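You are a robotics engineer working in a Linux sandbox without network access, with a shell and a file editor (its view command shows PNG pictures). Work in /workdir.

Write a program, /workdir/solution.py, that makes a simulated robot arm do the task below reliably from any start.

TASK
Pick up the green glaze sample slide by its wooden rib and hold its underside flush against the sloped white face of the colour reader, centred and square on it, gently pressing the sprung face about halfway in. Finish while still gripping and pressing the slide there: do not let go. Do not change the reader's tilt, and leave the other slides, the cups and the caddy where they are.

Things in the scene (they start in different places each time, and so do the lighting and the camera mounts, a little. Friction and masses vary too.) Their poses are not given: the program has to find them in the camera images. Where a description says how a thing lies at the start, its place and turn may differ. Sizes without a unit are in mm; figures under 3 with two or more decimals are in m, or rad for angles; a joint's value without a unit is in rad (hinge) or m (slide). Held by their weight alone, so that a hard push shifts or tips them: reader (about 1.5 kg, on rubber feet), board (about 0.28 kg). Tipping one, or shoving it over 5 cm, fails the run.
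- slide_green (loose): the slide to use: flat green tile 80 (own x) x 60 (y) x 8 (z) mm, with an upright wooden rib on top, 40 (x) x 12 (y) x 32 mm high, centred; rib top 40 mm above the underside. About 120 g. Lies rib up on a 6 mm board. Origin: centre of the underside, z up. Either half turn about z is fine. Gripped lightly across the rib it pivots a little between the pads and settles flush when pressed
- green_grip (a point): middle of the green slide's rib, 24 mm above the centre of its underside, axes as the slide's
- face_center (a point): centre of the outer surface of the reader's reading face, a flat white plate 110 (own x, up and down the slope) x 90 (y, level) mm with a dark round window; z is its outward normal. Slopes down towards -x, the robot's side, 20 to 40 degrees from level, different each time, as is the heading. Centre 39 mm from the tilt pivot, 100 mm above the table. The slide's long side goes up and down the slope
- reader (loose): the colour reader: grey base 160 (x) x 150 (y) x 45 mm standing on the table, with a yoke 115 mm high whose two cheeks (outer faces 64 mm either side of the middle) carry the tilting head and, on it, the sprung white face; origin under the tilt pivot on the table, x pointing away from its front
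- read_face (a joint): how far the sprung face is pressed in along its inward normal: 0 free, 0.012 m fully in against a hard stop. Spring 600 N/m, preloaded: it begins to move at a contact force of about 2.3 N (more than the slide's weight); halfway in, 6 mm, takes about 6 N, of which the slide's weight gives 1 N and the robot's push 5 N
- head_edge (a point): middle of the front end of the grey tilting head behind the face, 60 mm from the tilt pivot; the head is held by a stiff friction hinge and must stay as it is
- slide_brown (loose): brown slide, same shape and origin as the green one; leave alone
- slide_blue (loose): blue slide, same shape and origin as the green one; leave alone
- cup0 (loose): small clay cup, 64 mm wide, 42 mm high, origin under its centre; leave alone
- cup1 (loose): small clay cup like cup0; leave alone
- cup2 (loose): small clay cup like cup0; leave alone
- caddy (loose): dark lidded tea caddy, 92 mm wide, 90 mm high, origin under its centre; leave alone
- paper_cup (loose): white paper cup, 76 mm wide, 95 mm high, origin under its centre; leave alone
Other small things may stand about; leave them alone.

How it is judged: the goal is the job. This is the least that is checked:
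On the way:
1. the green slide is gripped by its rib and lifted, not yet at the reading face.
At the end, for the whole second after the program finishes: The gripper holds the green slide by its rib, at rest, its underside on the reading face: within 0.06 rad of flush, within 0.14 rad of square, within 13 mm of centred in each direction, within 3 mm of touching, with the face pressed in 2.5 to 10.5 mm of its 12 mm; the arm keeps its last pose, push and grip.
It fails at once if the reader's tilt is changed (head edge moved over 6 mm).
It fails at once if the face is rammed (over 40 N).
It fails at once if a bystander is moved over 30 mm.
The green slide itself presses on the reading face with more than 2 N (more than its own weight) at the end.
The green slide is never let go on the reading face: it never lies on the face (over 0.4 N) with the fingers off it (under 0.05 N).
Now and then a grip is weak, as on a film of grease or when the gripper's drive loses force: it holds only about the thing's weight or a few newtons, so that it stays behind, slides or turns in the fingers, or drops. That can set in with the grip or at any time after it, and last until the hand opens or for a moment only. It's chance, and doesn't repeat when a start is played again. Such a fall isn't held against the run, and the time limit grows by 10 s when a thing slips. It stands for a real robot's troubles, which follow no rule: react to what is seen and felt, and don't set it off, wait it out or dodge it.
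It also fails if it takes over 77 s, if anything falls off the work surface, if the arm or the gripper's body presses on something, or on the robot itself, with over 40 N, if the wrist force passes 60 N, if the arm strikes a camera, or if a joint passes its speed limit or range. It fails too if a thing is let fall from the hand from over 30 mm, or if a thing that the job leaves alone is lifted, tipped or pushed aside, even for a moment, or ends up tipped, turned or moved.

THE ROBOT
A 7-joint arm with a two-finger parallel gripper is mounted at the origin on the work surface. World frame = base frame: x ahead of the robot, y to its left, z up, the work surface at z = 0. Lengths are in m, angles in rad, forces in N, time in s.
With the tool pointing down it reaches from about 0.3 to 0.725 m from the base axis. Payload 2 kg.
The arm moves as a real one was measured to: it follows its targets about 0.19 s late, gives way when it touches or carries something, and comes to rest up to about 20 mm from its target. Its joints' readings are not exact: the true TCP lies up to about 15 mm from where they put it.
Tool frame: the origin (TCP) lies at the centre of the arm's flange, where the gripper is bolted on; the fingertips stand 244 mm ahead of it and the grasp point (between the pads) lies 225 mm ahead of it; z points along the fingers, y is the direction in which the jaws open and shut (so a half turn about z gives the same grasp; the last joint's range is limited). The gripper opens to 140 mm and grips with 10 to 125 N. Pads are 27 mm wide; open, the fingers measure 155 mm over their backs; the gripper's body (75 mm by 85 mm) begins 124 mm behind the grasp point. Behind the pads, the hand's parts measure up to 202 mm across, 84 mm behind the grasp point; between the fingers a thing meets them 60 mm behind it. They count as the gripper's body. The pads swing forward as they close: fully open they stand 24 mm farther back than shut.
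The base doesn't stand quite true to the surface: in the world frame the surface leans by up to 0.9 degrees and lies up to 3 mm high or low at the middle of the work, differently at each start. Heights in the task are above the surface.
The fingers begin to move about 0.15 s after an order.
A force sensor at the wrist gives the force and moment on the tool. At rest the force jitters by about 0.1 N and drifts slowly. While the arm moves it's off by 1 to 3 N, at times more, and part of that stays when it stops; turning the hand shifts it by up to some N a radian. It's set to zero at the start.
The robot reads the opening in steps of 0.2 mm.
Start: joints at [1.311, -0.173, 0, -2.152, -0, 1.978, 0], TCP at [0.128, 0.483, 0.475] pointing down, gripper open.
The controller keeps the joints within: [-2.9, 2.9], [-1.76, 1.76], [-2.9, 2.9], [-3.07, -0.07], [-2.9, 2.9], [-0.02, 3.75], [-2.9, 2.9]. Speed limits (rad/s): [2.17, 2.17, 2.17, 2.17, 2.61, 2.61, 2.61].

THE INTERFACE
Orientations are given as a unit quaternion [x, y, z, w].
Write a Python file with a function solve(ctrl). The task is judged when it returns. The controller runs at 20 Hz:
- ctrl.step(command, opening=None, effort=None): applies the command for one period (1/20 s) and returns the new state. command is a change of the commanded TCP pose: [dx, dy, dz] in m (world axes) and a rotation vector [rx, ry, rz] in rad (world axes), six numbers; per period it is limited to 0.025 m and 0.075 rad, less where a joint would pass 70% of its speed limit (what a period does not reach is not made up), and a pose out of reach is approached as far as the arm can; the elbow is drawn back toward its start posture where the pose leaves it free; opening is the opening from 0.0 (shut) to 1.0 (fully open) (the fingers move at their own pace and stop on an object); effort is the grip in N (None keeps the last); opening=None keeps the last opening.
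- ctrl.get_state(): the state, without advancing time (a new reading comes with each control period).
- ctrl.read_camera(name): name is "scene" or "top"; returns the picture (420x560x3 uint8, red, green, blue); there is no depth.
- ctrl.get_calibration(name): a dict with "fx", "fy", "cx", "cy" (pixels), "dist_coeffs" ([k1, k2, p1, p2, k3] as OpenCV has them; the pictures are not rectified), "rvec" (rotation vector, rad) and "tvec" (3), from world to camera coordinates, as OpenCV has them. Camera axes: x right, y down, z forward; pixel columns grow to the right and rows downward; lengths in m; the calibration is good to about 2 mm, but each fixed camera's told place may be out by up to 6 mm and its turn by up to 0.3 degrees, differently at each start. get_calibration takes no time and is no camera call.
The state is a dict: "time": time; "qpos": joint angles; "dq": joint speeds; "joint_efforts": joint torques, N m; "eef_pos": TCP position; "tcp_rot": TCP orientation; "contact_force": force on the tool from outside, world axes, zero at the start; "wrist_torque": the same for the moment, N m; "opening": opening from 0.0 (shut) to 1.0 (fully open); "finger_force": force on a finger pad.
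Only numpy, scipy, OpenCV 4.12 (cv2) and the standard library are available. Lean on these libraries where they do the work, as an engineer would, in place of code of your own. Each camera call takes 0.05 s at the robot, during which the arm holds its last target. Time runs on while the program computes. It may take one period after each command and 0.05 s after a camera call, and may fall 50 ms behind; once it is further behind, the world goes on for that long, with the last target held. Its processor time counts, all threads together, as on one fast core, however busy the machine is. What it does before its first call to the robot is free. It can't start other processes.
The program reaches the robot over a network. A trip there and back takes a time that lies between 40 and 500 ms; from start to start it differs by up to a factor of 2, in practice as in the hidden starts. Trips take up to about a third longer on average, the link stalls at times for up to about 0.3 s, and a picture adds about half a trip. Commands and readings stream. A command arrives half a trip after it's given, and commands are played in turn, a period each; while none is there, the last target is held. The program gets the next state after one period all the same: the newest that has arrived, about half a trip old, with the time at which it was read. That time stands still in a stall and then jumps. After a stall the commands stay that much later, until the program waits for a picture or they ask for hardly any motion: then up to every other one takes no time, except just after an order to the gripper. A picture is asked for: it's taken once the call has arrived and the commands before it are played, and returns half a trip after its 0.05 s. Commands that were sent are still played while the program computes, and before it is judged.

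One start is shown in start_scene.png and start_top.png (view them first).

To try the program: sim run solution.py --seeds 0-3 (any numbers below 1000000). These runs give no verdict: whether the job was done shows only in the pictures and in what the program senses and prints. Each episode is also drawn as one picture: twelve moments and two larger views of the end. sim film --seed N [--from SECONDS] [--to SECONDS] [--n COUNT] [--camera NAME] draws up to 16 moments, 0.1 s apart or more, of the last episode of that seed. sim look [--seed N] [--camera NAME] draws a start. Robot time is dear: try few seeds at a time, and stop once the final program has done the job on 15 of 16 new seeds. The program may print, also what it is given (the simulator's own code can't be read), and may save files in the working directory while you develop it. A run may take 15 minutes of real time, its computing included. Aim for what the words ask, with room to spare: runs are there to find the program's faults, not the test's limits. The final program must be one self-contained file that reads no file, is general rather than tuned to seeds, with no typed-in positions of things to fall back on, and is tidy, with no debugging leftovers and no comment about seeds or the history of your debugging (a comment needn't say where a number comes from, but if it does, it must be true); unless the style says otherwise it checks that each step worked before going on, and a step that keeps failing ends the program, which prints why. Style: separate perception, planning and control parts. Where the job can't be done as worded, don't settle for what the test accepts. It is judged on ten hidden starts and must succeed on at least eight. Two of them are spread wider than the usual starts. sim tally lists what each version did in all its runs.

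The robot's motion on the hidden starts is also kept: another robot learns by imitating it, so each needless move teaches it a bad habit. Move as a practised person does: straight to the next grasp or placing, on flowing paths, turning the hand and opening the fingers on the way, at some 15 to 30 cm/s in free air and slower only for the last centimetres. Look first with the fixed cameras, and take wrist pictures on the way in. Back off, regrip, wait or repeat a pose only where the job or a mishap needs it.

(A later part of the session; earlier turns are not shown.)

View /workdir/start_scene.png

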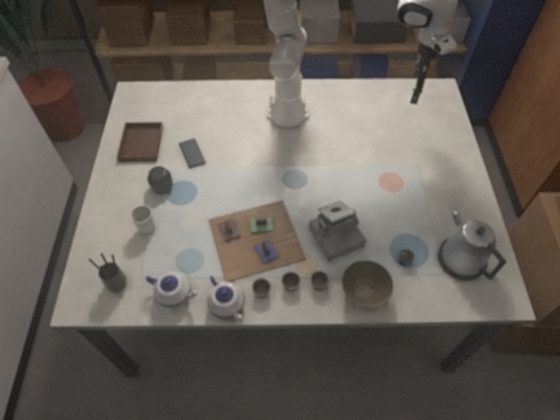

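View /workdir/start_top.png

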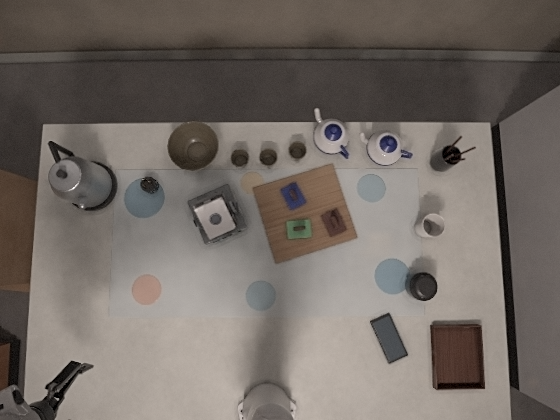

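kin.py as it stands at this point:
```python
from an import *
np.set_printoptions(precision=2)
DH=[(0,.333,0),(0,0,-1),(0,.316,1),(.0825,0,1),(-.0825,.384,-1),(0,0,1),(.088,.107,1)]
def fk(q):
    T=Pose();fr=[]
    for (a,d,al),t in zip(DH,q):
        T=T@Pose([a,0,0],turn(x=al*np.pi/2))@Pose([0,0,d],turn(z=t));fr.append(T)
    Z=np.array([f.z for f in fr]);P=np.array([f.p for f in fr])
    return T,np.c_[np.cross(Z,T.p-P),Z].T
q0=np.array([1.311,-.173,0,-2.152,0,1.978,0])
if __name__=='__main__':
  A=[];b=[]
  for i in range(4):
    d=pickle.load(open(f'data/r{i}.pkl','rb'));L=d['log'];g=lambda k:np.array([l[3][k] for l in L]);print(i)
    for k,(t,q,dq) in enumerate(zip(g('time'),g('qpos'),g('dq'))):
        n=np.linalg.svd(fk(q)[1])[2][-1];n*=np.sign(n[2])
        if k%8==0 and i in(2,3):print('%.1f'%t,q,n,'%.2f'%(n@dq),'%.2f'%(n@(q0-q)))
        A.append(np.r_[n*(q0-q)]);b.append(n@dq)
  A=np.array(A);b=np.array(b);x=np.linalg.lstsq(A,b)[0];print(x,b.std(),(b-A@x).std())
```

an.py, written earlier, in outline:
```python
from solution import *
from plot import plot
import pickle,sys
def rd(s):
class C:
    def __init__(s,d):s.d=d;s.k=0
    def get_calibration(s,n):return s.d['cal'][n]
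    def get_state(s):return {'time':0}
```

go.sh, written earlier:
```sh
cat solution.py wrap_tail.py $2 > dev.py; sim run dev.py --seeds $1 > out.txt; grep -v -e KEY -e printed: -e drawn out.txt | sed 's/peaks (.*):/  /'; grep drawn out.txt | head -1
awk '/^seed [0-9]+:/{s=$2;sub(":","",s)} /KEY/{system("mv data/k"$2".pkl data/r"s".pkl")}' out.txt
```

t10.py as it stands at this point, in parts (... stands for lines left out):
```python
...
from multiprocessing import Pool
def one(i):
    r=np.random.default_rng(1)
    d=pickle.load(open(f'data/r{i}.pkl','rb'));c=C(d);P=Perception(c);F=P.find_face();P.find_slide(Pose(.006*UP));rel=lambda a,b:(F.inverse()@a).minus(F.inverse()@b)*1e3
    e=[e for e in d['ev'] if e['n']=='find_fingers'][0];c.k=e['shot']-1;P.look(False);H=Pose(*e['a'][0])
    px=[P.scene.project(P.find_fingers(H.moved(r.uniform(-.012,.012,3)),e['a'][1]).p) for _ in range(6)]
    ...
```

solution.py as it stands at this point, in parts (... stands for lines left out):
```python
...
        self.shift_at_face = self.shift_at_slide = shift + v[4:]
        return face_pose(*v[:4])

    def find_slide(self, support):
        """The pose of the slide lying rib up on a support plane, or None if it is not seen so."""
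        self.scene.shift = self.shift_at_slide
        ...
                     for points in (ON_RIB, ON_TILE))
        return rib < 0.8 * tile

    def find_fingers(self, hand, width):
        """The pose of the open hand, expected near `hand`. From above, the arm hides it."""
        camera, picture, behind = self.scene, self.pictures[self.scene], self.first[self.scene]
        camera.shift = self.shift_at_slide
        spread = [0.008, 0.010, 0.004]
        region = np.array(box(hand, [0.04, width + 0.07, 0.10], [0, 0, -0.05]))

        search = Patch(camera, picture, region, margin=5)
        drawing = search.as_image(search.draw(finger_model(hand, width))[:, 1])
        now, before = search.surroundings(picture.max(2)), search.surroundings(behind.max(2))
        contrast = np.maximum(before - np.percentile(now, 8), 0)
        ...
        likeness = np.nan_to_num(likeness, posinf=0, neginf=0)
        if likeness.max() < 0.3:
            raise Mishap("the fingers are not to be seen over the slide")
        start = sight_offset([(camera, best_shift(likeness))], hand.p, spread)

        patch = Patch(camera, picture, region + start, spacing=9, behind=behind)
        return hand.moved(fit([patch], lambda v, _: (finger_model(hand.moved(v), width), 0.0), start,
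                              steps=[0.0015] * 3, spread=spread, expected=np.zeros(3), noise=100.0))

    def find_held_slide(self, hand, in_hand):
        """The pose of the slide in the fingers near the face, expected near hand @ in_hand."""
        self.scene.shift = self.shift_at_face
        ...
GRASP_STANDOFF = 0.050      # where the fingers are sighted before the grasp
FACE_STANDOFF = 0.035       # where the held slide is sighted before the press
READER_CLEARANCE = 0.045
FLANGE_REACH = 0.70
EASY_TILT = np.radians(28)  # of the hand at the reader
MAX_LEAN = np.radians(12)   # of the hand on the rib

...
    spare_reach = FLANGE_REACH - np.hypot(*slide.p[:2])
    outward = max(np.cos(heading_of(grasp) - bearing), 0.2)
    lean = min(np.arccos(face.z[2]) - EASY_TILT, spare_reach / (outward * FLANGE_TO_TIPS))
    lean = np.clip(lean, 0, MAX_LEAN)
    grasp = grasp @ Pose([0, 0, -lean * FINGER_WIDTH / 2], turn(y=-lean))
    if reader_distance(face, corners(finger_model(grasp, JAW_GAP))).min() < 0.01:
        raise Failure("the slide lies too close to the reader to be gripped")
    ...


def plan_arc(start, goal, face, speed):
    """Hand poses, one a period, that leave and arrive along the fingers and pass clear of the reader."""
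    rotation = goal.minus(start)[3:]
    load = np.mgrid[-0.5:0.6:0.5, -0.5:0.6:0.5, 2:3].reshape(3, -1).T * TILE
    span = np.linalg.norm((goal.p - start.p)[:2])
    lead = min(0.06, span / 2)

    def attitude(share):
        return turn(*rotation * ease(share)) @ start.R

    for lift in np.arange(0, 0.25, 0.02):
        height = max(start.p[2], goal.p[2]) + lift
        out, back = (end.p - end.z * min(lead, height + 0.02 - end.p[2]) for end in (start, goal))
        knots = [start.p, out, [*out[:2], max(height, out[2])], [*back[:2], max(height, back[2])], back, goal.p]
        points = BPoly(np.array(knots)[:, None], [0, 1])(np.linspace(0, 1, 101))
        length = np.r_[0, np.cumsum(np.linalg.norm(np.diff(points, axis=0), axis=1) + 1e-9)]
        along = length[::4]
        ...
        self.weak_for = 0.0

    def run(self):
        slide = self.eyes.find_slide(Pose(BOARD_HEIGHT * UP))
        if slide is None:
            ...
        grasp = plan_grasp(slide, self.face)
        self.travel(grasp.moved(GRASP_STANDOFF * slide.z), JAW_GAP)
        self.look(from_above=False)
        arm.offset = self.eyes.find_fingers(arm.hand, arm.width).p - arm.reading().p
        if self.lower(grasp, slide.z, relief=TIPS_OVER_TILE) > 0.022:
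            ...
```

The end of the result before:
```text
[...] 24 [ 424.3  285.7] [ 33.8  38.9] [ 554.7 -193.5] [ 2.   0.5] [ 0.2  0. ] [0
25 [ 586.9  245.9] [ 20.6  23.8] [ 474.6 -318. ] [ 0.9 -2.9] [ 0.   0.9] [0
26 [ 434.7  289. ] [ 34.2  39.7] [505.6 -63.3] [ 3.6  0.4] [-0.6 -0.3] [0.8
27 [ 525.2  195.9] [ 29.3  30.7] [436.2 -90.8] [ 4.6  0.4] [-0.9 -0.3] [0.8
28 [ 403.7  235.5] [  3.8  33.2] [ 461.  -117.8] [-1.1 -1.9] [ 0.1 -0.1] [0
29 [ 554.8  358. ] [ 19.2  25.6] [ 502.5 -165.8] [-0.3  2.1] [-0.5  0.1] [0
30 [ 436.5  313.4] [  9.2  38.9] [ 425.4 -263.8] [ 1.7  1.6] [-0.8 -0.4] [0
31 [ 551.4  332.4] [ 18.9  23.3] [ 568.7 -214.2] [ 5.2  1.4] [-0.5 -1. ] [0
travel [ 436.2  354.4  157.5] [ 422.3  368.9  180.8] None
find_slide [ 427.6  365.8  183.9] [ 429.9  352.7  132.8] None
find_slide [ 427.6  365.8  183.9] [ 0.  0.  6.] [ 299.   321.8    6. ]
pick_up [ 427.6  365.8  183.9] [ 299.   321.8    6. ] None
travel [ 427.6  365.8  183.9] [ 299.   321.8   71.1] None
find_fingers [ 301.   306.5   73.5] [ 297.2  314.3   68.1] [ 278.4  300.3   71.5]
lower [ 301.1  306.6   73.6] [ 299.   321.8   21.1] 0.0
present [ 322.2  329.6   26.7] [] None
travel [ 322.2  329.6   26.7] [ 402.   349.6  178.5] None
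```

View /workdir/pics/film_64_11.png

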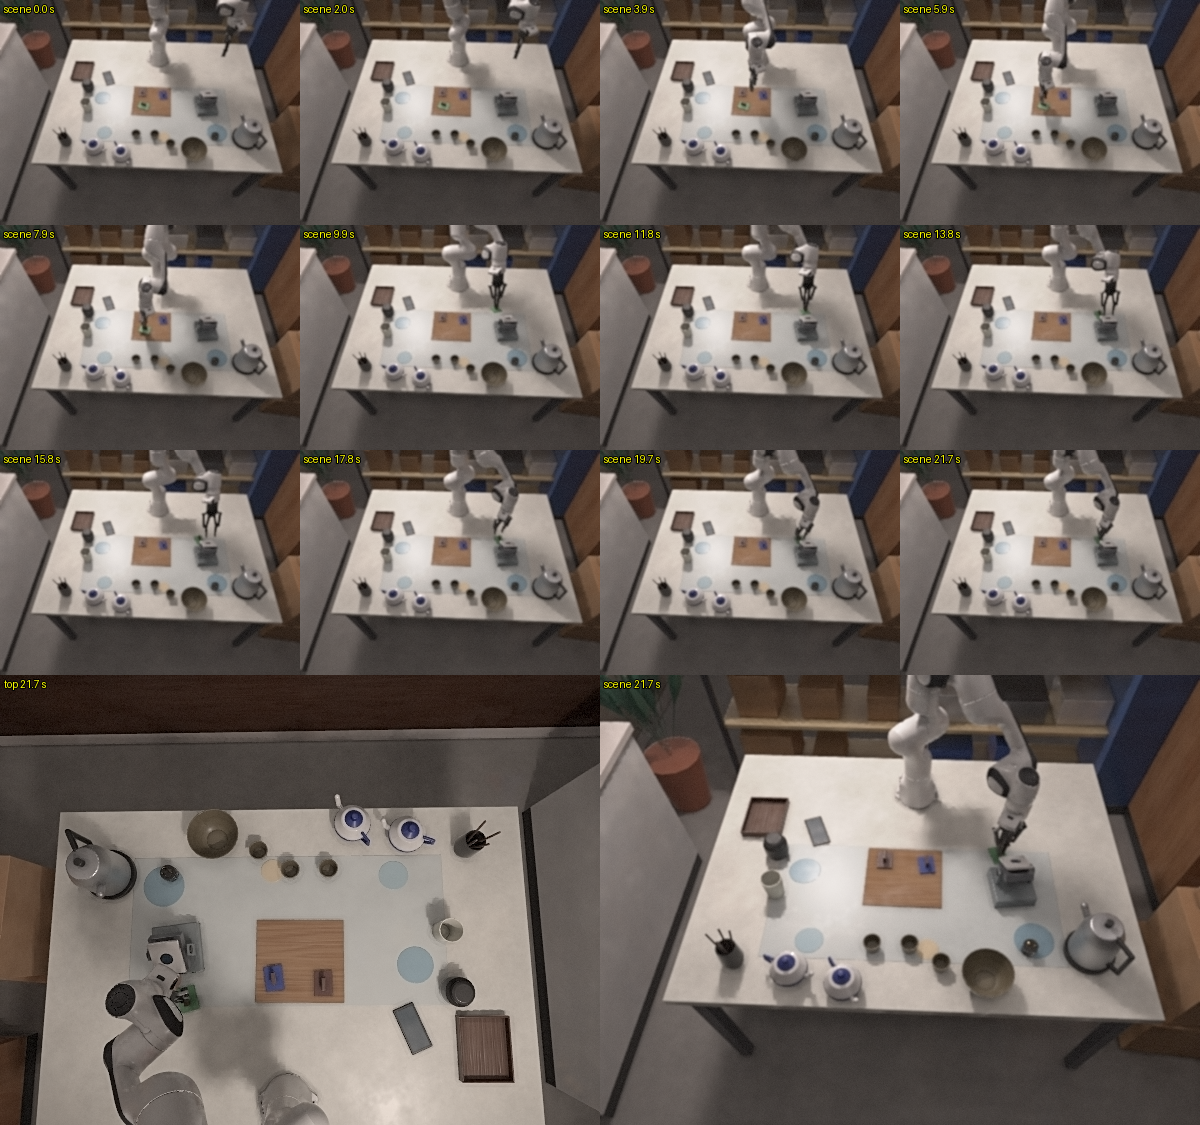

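```bash
cd /workdir; export OPENBLAS_NUM_THREADS=1; python3 - <<'E'
s=open('solution.py').read()
def rep(a,b):
    global s
    assert s.count(a)==1,(a,s.count(a));s=s.replace(a,b)
a=s.index("        start = sight_offset([(camera, best_shift(likeness");b=s.index("    def find_held_slide")
s=s[:a]+'''        start = best_shift(likeness)

        patch = Patch(camera, picture, region + sight_offset([(camera, start)], hand.p, spread),
                      spacing=9, behind=behind)
        shift = fit([patch], lambda v, _: (fingers, v), start, steps=[0.4, 0.4], spread=[3, 3])
        return hand.moved(sight_offset([(camera, shift)], hand.p, spread))

'''+s[b:]
rep("search.draw(finger_model(hand, width))","search.draw(fingers)")
rep("        spread = [0.008, 0.010, 0.004]\n","        fingers, spread = finger_model(hand, width), [0.008, 0.010, 0.004]\n")
rep("that leave and arrive along the fingers and pass clear of the reader","that rise, pass clear of the reader, and come down on the goal")
a=s.index("    span = np.linalg");b=s.index("    def attitude")
s=s[:a]+'''    lead = min(0.06, np.linalg.norm((goal.p - start.p)[:2]) / 2)

'''+s[b:]
a=s.index("    for lift in np.arange");b=s.index("        points = BPoly")
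s=s[:a]+'''    def rise(end, lift):
        """Bezier knots from one end up to the travel height; a higher arc also swings wider."""
        climb = max(start.p[2], goal.p[2]) + lift - end[2]
        away = (end - face.p) * [1, 1, 0]
        wide = 0.3 * lift * away / (np.linalg.norm(away) + 0.05) * (np.linalg.norm(away) < NEAR_READER)
        return [end, end + min(lead, climb + 0.02) * UP, end + climb * UP + wide]

    for lift in np.arange(0, 0.3, 0.02):
        knots = rise(start.p, lift) + rise(goal.p, lift)[::-1]
'''+s[b:]
rep("FLANGE_REACH = 0.70\n","NEAR_READER = 0.19\nFLANGE_REACH = 0.70\n")
rep("    lean = np.clip(lean, 0, MAX_LEAN)\n","    lean = np.clip(lean, 0, MAX_LEAN) * (np.linalg.norm((slide.p - face.p)[:2]) > NEAR_READER)\n")
open('solution.py','w').write(s)
E
python3 t10.py 0 1 2 3 4 5 6 7 8 9 10 11 12 13 | grep fing | tr '\n' ' '; python3 t7.py .21
cat > t11.py <<'E'
from kin import *
import time
r=np.random.default_rng(0);n=0;bad={};top=[]
for i in range(300):
    rr,bb=r.uniform(.43,.69),r.uniform(.25,.87);F=face_pose(rr*np.cos(bb),rr*np.sin(bb),r.uniform(-.05,.65),r.uniform(.35,.7))
    a,dd=r.uniform(2.5,5.5),r.uniform(.12,.4);S=Pose([F.p[0]+dd*np.cos(a),F.p[1]+dd*np.sin(a),.006],turn(z=r.uniform(0,3.14)))
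    if reader_distance(F,corners(slide_model(S))).min()<=0:continue
    try:G=plan_grasp(S,F)
    except Failure: bad['grasp']=bad.get('grasp',0)+1;continue
    h=G.inverse()@S;ih=Pose(h.p,turn(y=np.arctan2(-h.z[0],-h.z[2]))@FACING);H=F.moved(.035*F.z)@ih.inverse();home=fk(q0)[0]@Pose([0,0,.25]);n+=1;E=H.moved(-.045*F.z+.012*F.R[:,0])
    for k,(x,y) in dict(go=(home,G.moved(.05*UP)),carry=(G,H),back=(H,G.moved(.035*UP)),reseat=(E,H),home=(H,home),eb=(E,G.moved(.035*UP))).items():
        try:
            t=time.process_time();p=plan_arc(x,y,F,.2)
            if k=='carry' and dd>.22:top.append((max(q.p[2] for q in p)-H.p[2],time.process_time()-t,min(reader_distance(F,corners(slide_model(q@ih))).min() for q in p)))
        except Failure: bad[k]=bad.get(k,0)+1;print(k,dd)
print(n,bad,np.percentile(top,[0,50,100],axis=0)*1e3)
E
python3 t11.py; bash go.sh 11 f_face.py; bash go.sh 14-19; python3 an.py 11 14 15 16 17 18 19
```

```text
0 fing [ 0.2  0.9]  1 fing [ 0.2  0.5]  2 fing [ 0.2  0.1]  3 fing [ 0.2  0.6]  4 fing [ 0.3  0.5]  5 fing [ 0.4  0.4]  6 fing [ 0.6  0.3]  7 fing [ 1.3  4.8]  8 fing [ 0.3  0.4]  9 fing [ 0.4  0.2]  10 fing [ 0.2  0.7]  11 fing [ 0.1  0.4]  12 fing [ 0.3  0.5]  13 fing [ 0.3  0.3]  [[ 0.59  0.56  0.37  0.03  0.66  0.01  2.9   2.75 -2.43  2.65  1.17  0.63  0.15  0.04 -2.18 -0.65  2.65  1.17]
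 [ 0.53  0.47  0.46  0.52  0.52  0.01  2.75  3.   -2.72  2.84  1.77  0.54  0.06  0.25 -2.34 -0.49  2.84  0.71]
 [ 0.52  0.6   0.27  0.25  0.61  0.01  3.4   3.05 -2.55  2.89  1.91  0.26  0.05  0.16 -2.37 -0.36  2.89  0.49]
 [ 0.5   0.51  0.45  0.04  0.66  0.02  3.7   4.05 -2.45  2.55  1.82  0.81  0.19  0.03 -2.11 -0.66  2.55  1.31]
 [ 0.47  0.43  0.45  0.47  0.67  0.02  3.05  3.2  -2.71  2.84  1.76  0.43 -0.03  0.4  -2.44 -0.54  2.84  0.84]] swings 0.025
[[ 0.22  0.29  0.12 -0.05  0.45  0.    2.75  2.15 -3.09  2.47  0.17 -0.29 -1.03 -0.05 -3.03 -0.72  2.39 -0.94]
 [ 0.35  0.47  0.31  0.27  0.57  0.01  3.52  3.1  -2.7   2.85  1.    0.36 -0.12  0.23 -2.55 -0.36  2.85  0.63]
 [ 0.44  0.6   0.44  0.53  0.68  0.02  4.    3.95 -2.5   2.94  1.76  0.61  0.11  0.56 -2.26  0.54  2.94  1.27]
 [ 0.59  0.66  0.5   0.64  0.7   0.02  4.75  4.6  -2.37  3.13  2.37  0.93  0.21  1.1  -2.07  1.22  3.13  1.6 ]]
[[ 0.43  0.41  0.14  0.4   0.69  0.01  3.6   2.65 -3.09  2.83  0.79  0.12 -0.67  0.31 -3.03  0.64  2.83 -0.55]
 [ 0.39  0.41  0.17  0.16  0.68  0.01  3.25  2.55 -3.05  2.88  0.31  0.23 -0.62  0.28 -3.02  0.03  2.88  0.31]
 [ 0.32  0.29  0.32  0.5   0.53  0.01  3.4   3.35 -3.04  2.82  0.41  0.61 -0.7   0.43 -3.03  0.12  2.82  0.4 ]]
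go 0.1616539234250994
carry 0.1616539234250994
eb 0.1616539234250994
go 0.13850309908274092
carry 0.13850309908274092
back 0.13850309908274092
eb 0.13850309908274092
go 0.13664996244809477
carry 0.13664996244809477
back 0.13664996244809477
eb 0.13664996244809477
go 0.14430816422017037
carry 0.14430816422017037
back 0.14430816422017037
eb 0.14430816422017037
go 0.15009362394812123
carry 0.15009362394812123
carry 0.12172951205959788
go 0.15463747138865358
carry 0.15463747138865358
back 0.15463747138865358
eb 0.15463747138865358
go 0.15826256220826446
carry 0.15826256220826446
eb 0.15826256220826446
carry 0.13409415929475163
back 0.13409415929475163
eb 0.13409415929475163
carry 0.13553823193211934
go 0.15024044154605137
carry 0.15024044154605137
back 0.15024044154605137
carry 0.13467281510211634
carry 0.12241813856628432
carry 0.12256258248473274
carry 0.14249575856439803
carry 0.12854268729724505
carry 0.12198461541667743
carry 0.1286650171413664
carry 0.1299823302119411
295 {'go': 8, 'carry': 19, 'eb': 7, 'back': 6, 'grasp': 1} [[  7.62   1.64  35.  ]
 [  7.71   2.09  35.  ]
 [ 65.17   5.24  35.  ]]
seed 11: ran (36.86 s, 0.62 s of it while the program computed)
     {'wrist_N': 5.08, 'joint_speed': 0.45}
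    Gripping afresh: the grip has gone weak.
    Gripping afresh: the slide slipped out of the fingers.
    Holding the slide on the face with 6.0 N, 4 mm from its centre.
1 run
seed 11 drawn, picture: /workdir/pics/film_67_11.png
seed 14: ran (18.02 s, 0.72 s of it while the program computed)
     {'wrist_N': 4.98, 'joint_speed': 0.41}
    Holding the slide on the face with 5.9 N, 0 mm from its centre.
seed 15: ran (15.97 s, 0.72 s of it while the program computed)
     {'wrist_N': 5.32, 'joint_speed': 0.27}
    Holding the slide on the face with 5.5 N, 2 mm from its centre.
seed 16: ran (17.47 s, 0.64 s of it while the program computed)
     {'wrist_N': 5.04, 'joint_speed': 0.35}
    Holding the slide on the face with 5.9 N, 1 mm from its centre.
seed 17: ran (21.57 s, 0.6 s of it while the program computed)
     {'wrist_N': 4.98, 'joint_speed': 0.31}
    Holding the slide on the face with 5.7 N, 2 mm from its centre.
seed 18: ran (18.94 s, 0.41 s of it while the program computed)
     {'wrist_N': 5.55, 'joint_speed': 0.45}
    Holding the slide on the face with 6.3 N, 6 mm from its centre.
seed 19: ran (19.93 s, 0.69 s of it while the program computed)
     {'wrist_N': 5.02, 'joint_speed': 0.36}
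    Holding the slide on the face with 5.9 N, 0 mm from its centre.
6 run
seed 14 drawn, picture: /workdir/pics/film_73_14.png
11: T=35.5 face [ 430.   352.5] tilt 33.1 hd 6 off [-30.2  -4.2  -0.4] inhand [-0.3  2.8 17.7] bump 0.0 tipsover 3.6
     hover [ -3.6  -6.1  21.7 -23.8  18.6   7.8] end [-4.  -0.3 -4.8 -6.7 14.8  2.5] kin [  0.6  -1.1   0.1   5.5 -15.9  -1.1] F [-0.2  0.1  6. ] travel 7.0 cop [-60.2 -28.9]
14: T=16.6 face [ 584.6  364.4] tilt 32.5 hd 31 off [-8.4 11.2 -4.5] inhand [-1.5 -1.  18.5] bump 0.0 tipsover 8.2
     hover [-22.1  -1.4  34.9   1.3  22.9  10. ] end [-0.3 -0.4 -7.5 -9.2 -6.8 -6.7] kin [ 1.6  0.1 -7.2 -3.  -1.4  2.1] F [-1.   0.5  5.8] travel 5.9 cop [-20.  -14.7]
15: T=14.6 face [ 614.8  323.2] tilt 30.9 hd 31 off [-10.9   5.1  -3.8] inhand [ 0.1 -0.7 18.2] bump 0.0 tipsover 7.5
     hover [-16.8   2.5  26.3  10.   17.5  15.3] end [-2.4 -0.2 -4.4  0.2 39.5 -8.3] kin [ 2.   0.   0.3 -1.2 -1.9 -0.8] F [-1.8 -0.3  5.5] travel 5.2 cop [  1.4  35.1]
16: T=16.0 face [ 495.6  310.1] tilt 26.7 hd 33 off [-7.8  2.9 -4.5] inhand [ 1.3 -1.5 16.8] bump 0.0 tipsover 6.0
     hover [-20.6  -2.6  32.9  -1.5  18.5  12.5] end [  0.5  -0.3  -9.2  -3.2 -19.1  -6.4] kin [ 2.8  0.3 -9.   0.3 -5.7 -1.6] F [-1.3  0.3  5.7] travel 6.1 cop [-17.7 -25.5]
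17: T=20.1 face [ 523.   306.7] tilt 28.7 hd 6 off [-9.  13.9 -4.9] inhand [-0.3  0.2 17.8] bump 0.0 tipsover 5.5
     hover [-17.3 -11.9  30.1  -7.4  17.8   9.3] end [  1.6  -0.5  -5.5   9.4 -16.9  10.6] kin [ 2.2  1.6 -5.4  2.1 -5.3 -1.2] F [-1.3 -0.6  6. ] travel 5.6 cop [ -2.5 -13.3]
18: T=17.5 face [ 499.2  220.1] tilt 34.6 hd 4 off [-5.8  8.9 -5.2] inhand [ 2.9 -0.4 20.3] bump 0.0 tipsover -1.0
     hover [-11.8  -9.   39.1 -11.3  18.5  11.2] end [ 3.4 -5.1 -6.3  2.6 -9.2  6.6] kin [ 3.9 -1.  -5.3 -4.  -9.1 -0.5] F [-0.9  0.3  6.4] travel 6.9 cop [-55.2  -0.6]
19: T=18.5 face [ 416.9  321. ] tilt 23.5 hd 1 off [-4.8 13.5 -5.4] inhand [-1.2  3.  18.1] bump 0.0 tipsover 6.5
     hover [-13.8 -15.9  26.9 -21.8  13.7  17.1] end [ -0.1  -0.3  -7.2   3.6 -10.9   0.3] kin [ 2.   1.6 -7.5  2.5 -4.1 -0.9] F [-1.  -1.2  5.8] travel 6.8 cop [-51.7 -31.9]
```

View /workdir/z.png

View /workdir/y.png

```bash
cd /workdir; export OPENBLAS_NUM_THREADS=1; cat > t12.py <<'E'
from an import *
import solution
T=[];f0=solution.fit
def f(patches,view,start,*a,**k):
    v=f0(patches,view,start,*a,**k);print('   ',[p.camera.name for p in patches],np.round(start,3).tolist(),v.round(3).tolist())
    for p in patches:
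        miss=p.colour(p.draw(*view(v,p.camera)))[3];out=[];S=60
        for w in (p.seen+110,p.seen-miss+110):
            a=np.zeros((S,S,3));b=np.zeros(p.mask.shape+(3,));b[p.mask]=w;b=b[:S,:S];a[:b.shape[0],:b.shape[1]]=b;out.append(a)
        im=cv2.resize(np.clip(np.hstack(out),0,255).astype(np.uint8)[...,::-1],None,fx=4,fy=4,interpolation=0);cv2.putText(im,lab,(150,230),0,.5,(0,255,255));T.append(im)
    return v
for i,kinds in [a.split(':') for a in sys.argv[1:]]:
    d=pickle.load(open(f'data/r{i}.pkl','rb'));c=C(d);P=Perception(c);solution.fit=f0;P.find_face()
    for e in d['ev']:
        k={'find_slide':'s','find_fingers':'f','find_held_slide':'h'}.get(e['n'])
        if not k:continue
        solution.fit=f if k in kinds else f0;lab=i+k;print(lab);c.k=e['shot']-1-(k!='f');P.look(k!='f')
        getattr(P,e['n'])(*[Pose(*a) if isinstance(a,tuple) else a for a in e['a']])
T+=[0*T[0]]*(-len(T)%4);cv2.imwrite('x.png',np.vstack([np.hstack(T[i:i+4]) for i in range(0,len(T),4)]))
E
python3 t12.py 11:sf 7:f 15:h 18:h
```

View /workdir/x.png

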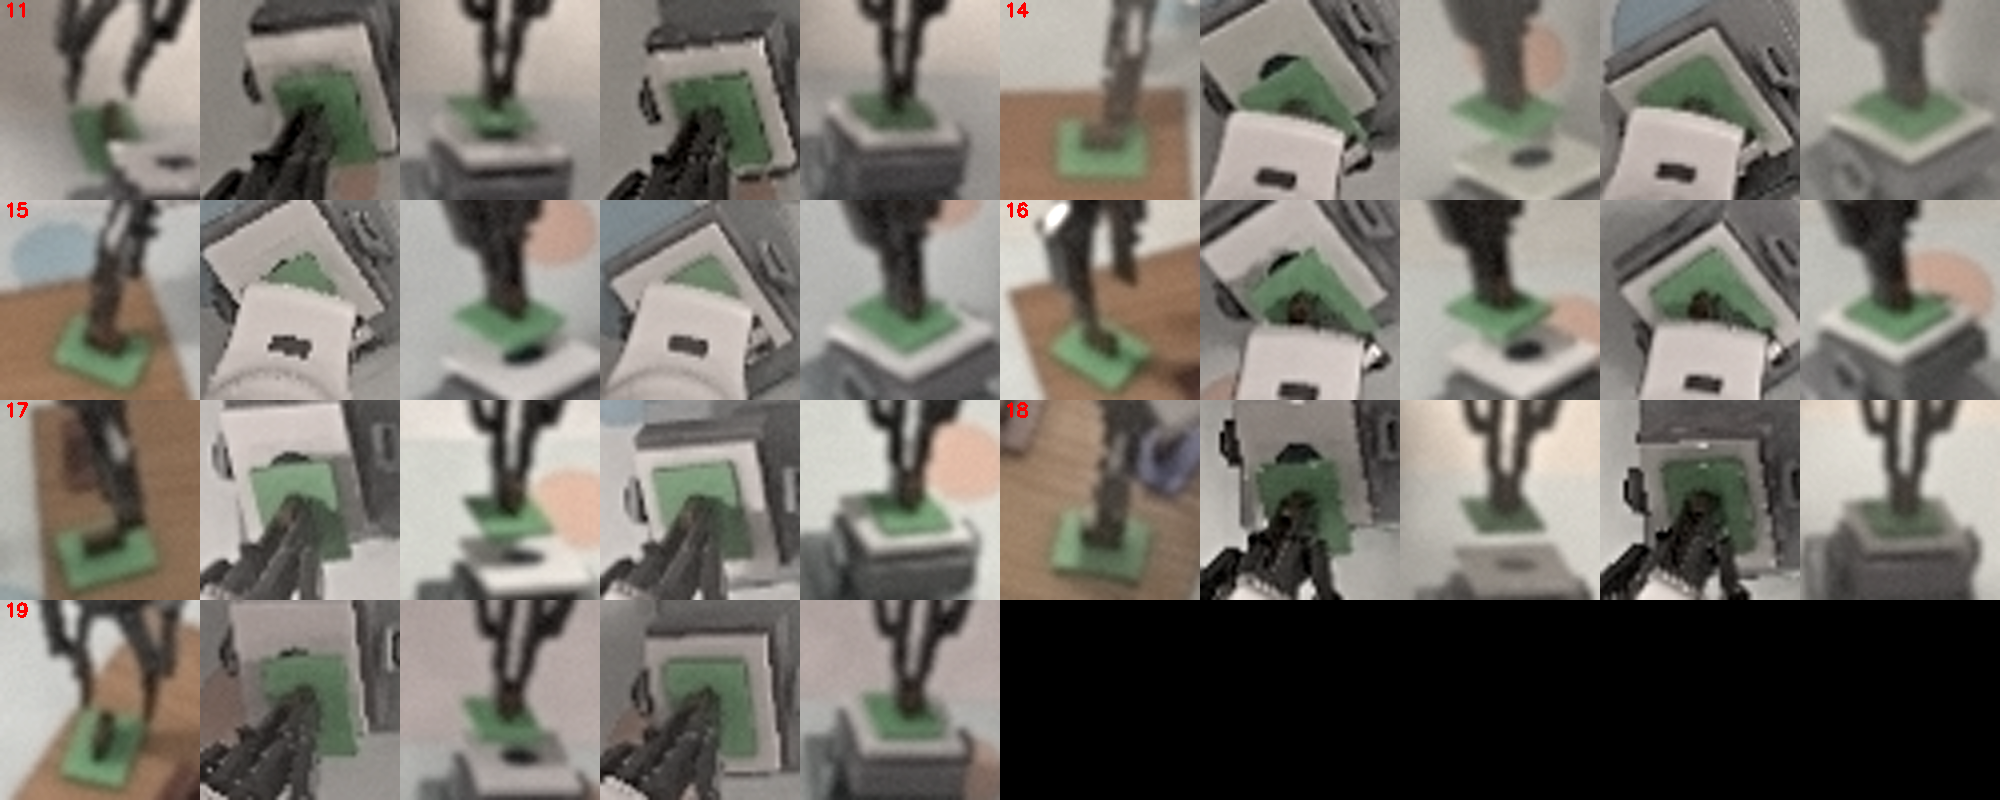

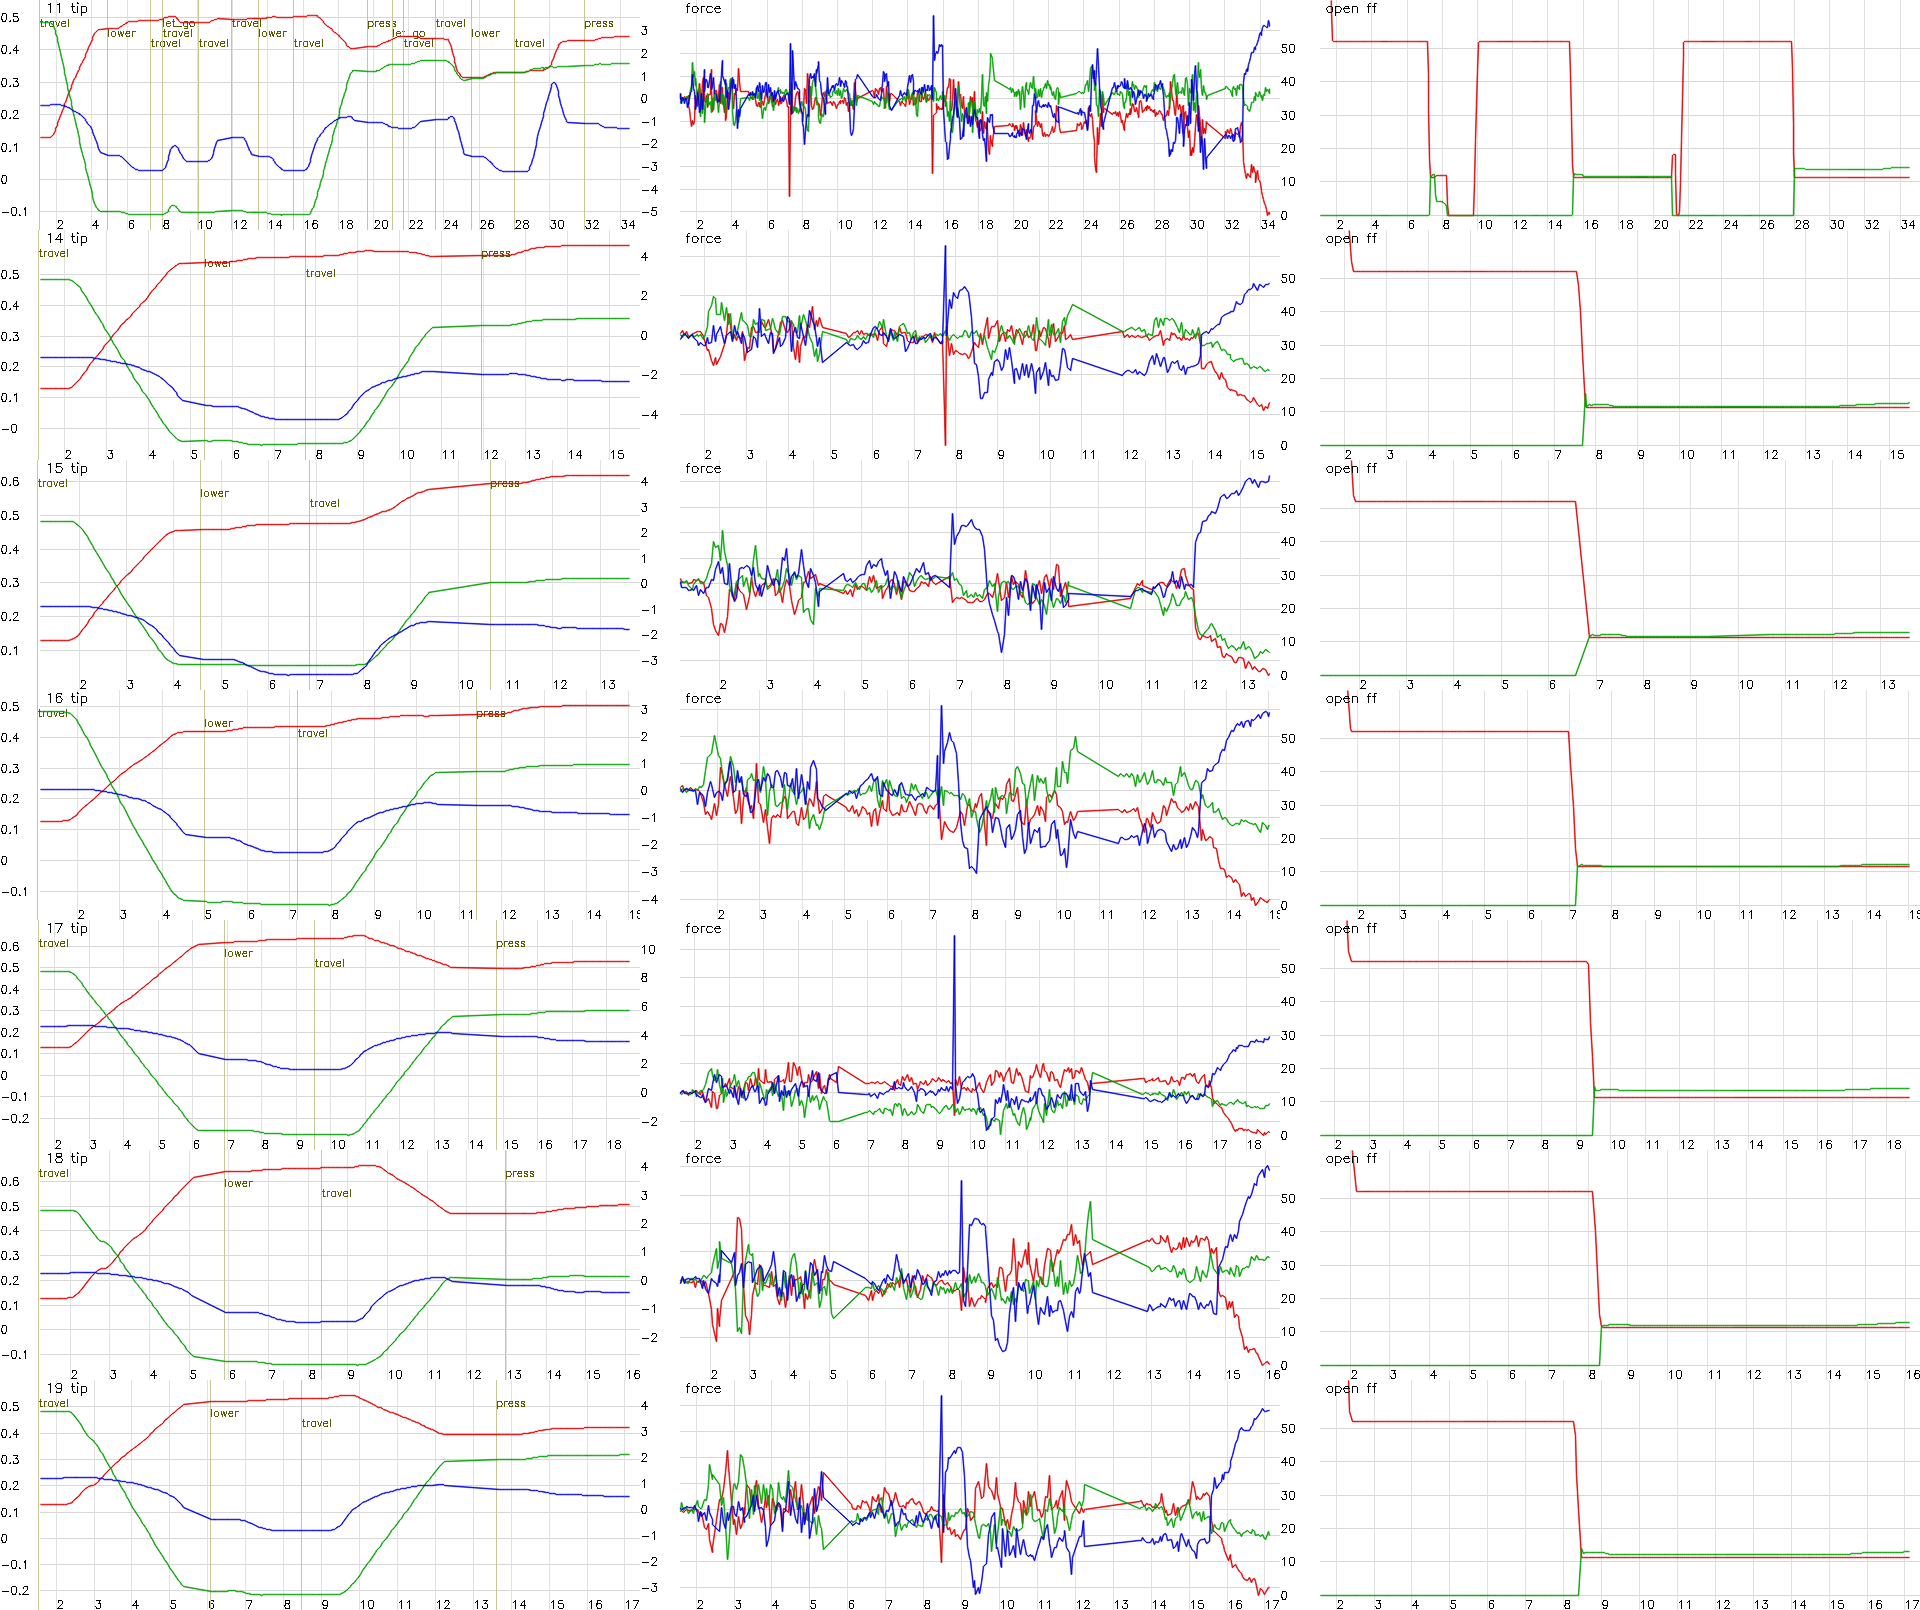

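```text
11s
    ['top', 'scene'] [0.472, -0.101, 1.245, 0.0, 0.0] [0.472, -0.1, 1.261, -0.352, -0.161]
11f
    ['scene'] [2.0, -3.0] [2.234, -4.089]
11s
11s
    ['scene'] [0.488, -0.101, 1.437, 0.0, 0.0] [0.485, -0.101, 1.307, 0.0, 0.0]
11f
    ['scene'] [-1.0, 1.0] [-0.116, 0.214]
11h
11s
11s
    ['top', 'scene'] [0.301, 0.322, 0.187, 0.0, 0.0] [0.3, 0.324, 0.194, 1.15, 1.48]
11f
    ['scene'] [-3.0, -4.0] [-3.118, -3.924]
11h
11h
7s
7f
    ['scene'] [2.0, 2.0] [0.798, -3.716]
7h
7h
15s
15f
15h
    ['top', 'scene'] [0.002, -0.001, -0.007, 0.0, 0.0, 0.0] [-0.0, 0.001, -0.009, -0.002, -0.012, -0.005]
15h
    ['top', 'scene'] [-0.0, -0.003, -0.0, 0.0, 0.0, 0.0] [0.0, 0.0, -0.006, 0.002, -0.076, 0.007]
18s
18f
18h
    ['top', 'scene'] [-0.008, -0.005, 0.001, 0.0, 0.0, 0.0] [-0.006, -0.006, 0.0, -0.007, 0.011, 0.003]
18h
    ['top', 'scene'] [0.0, -0.002, -0.0, 0.0, 0.0, 0.0] [0.001, -0.004, -0.001, 0.006, 0.003, -0.008]
```

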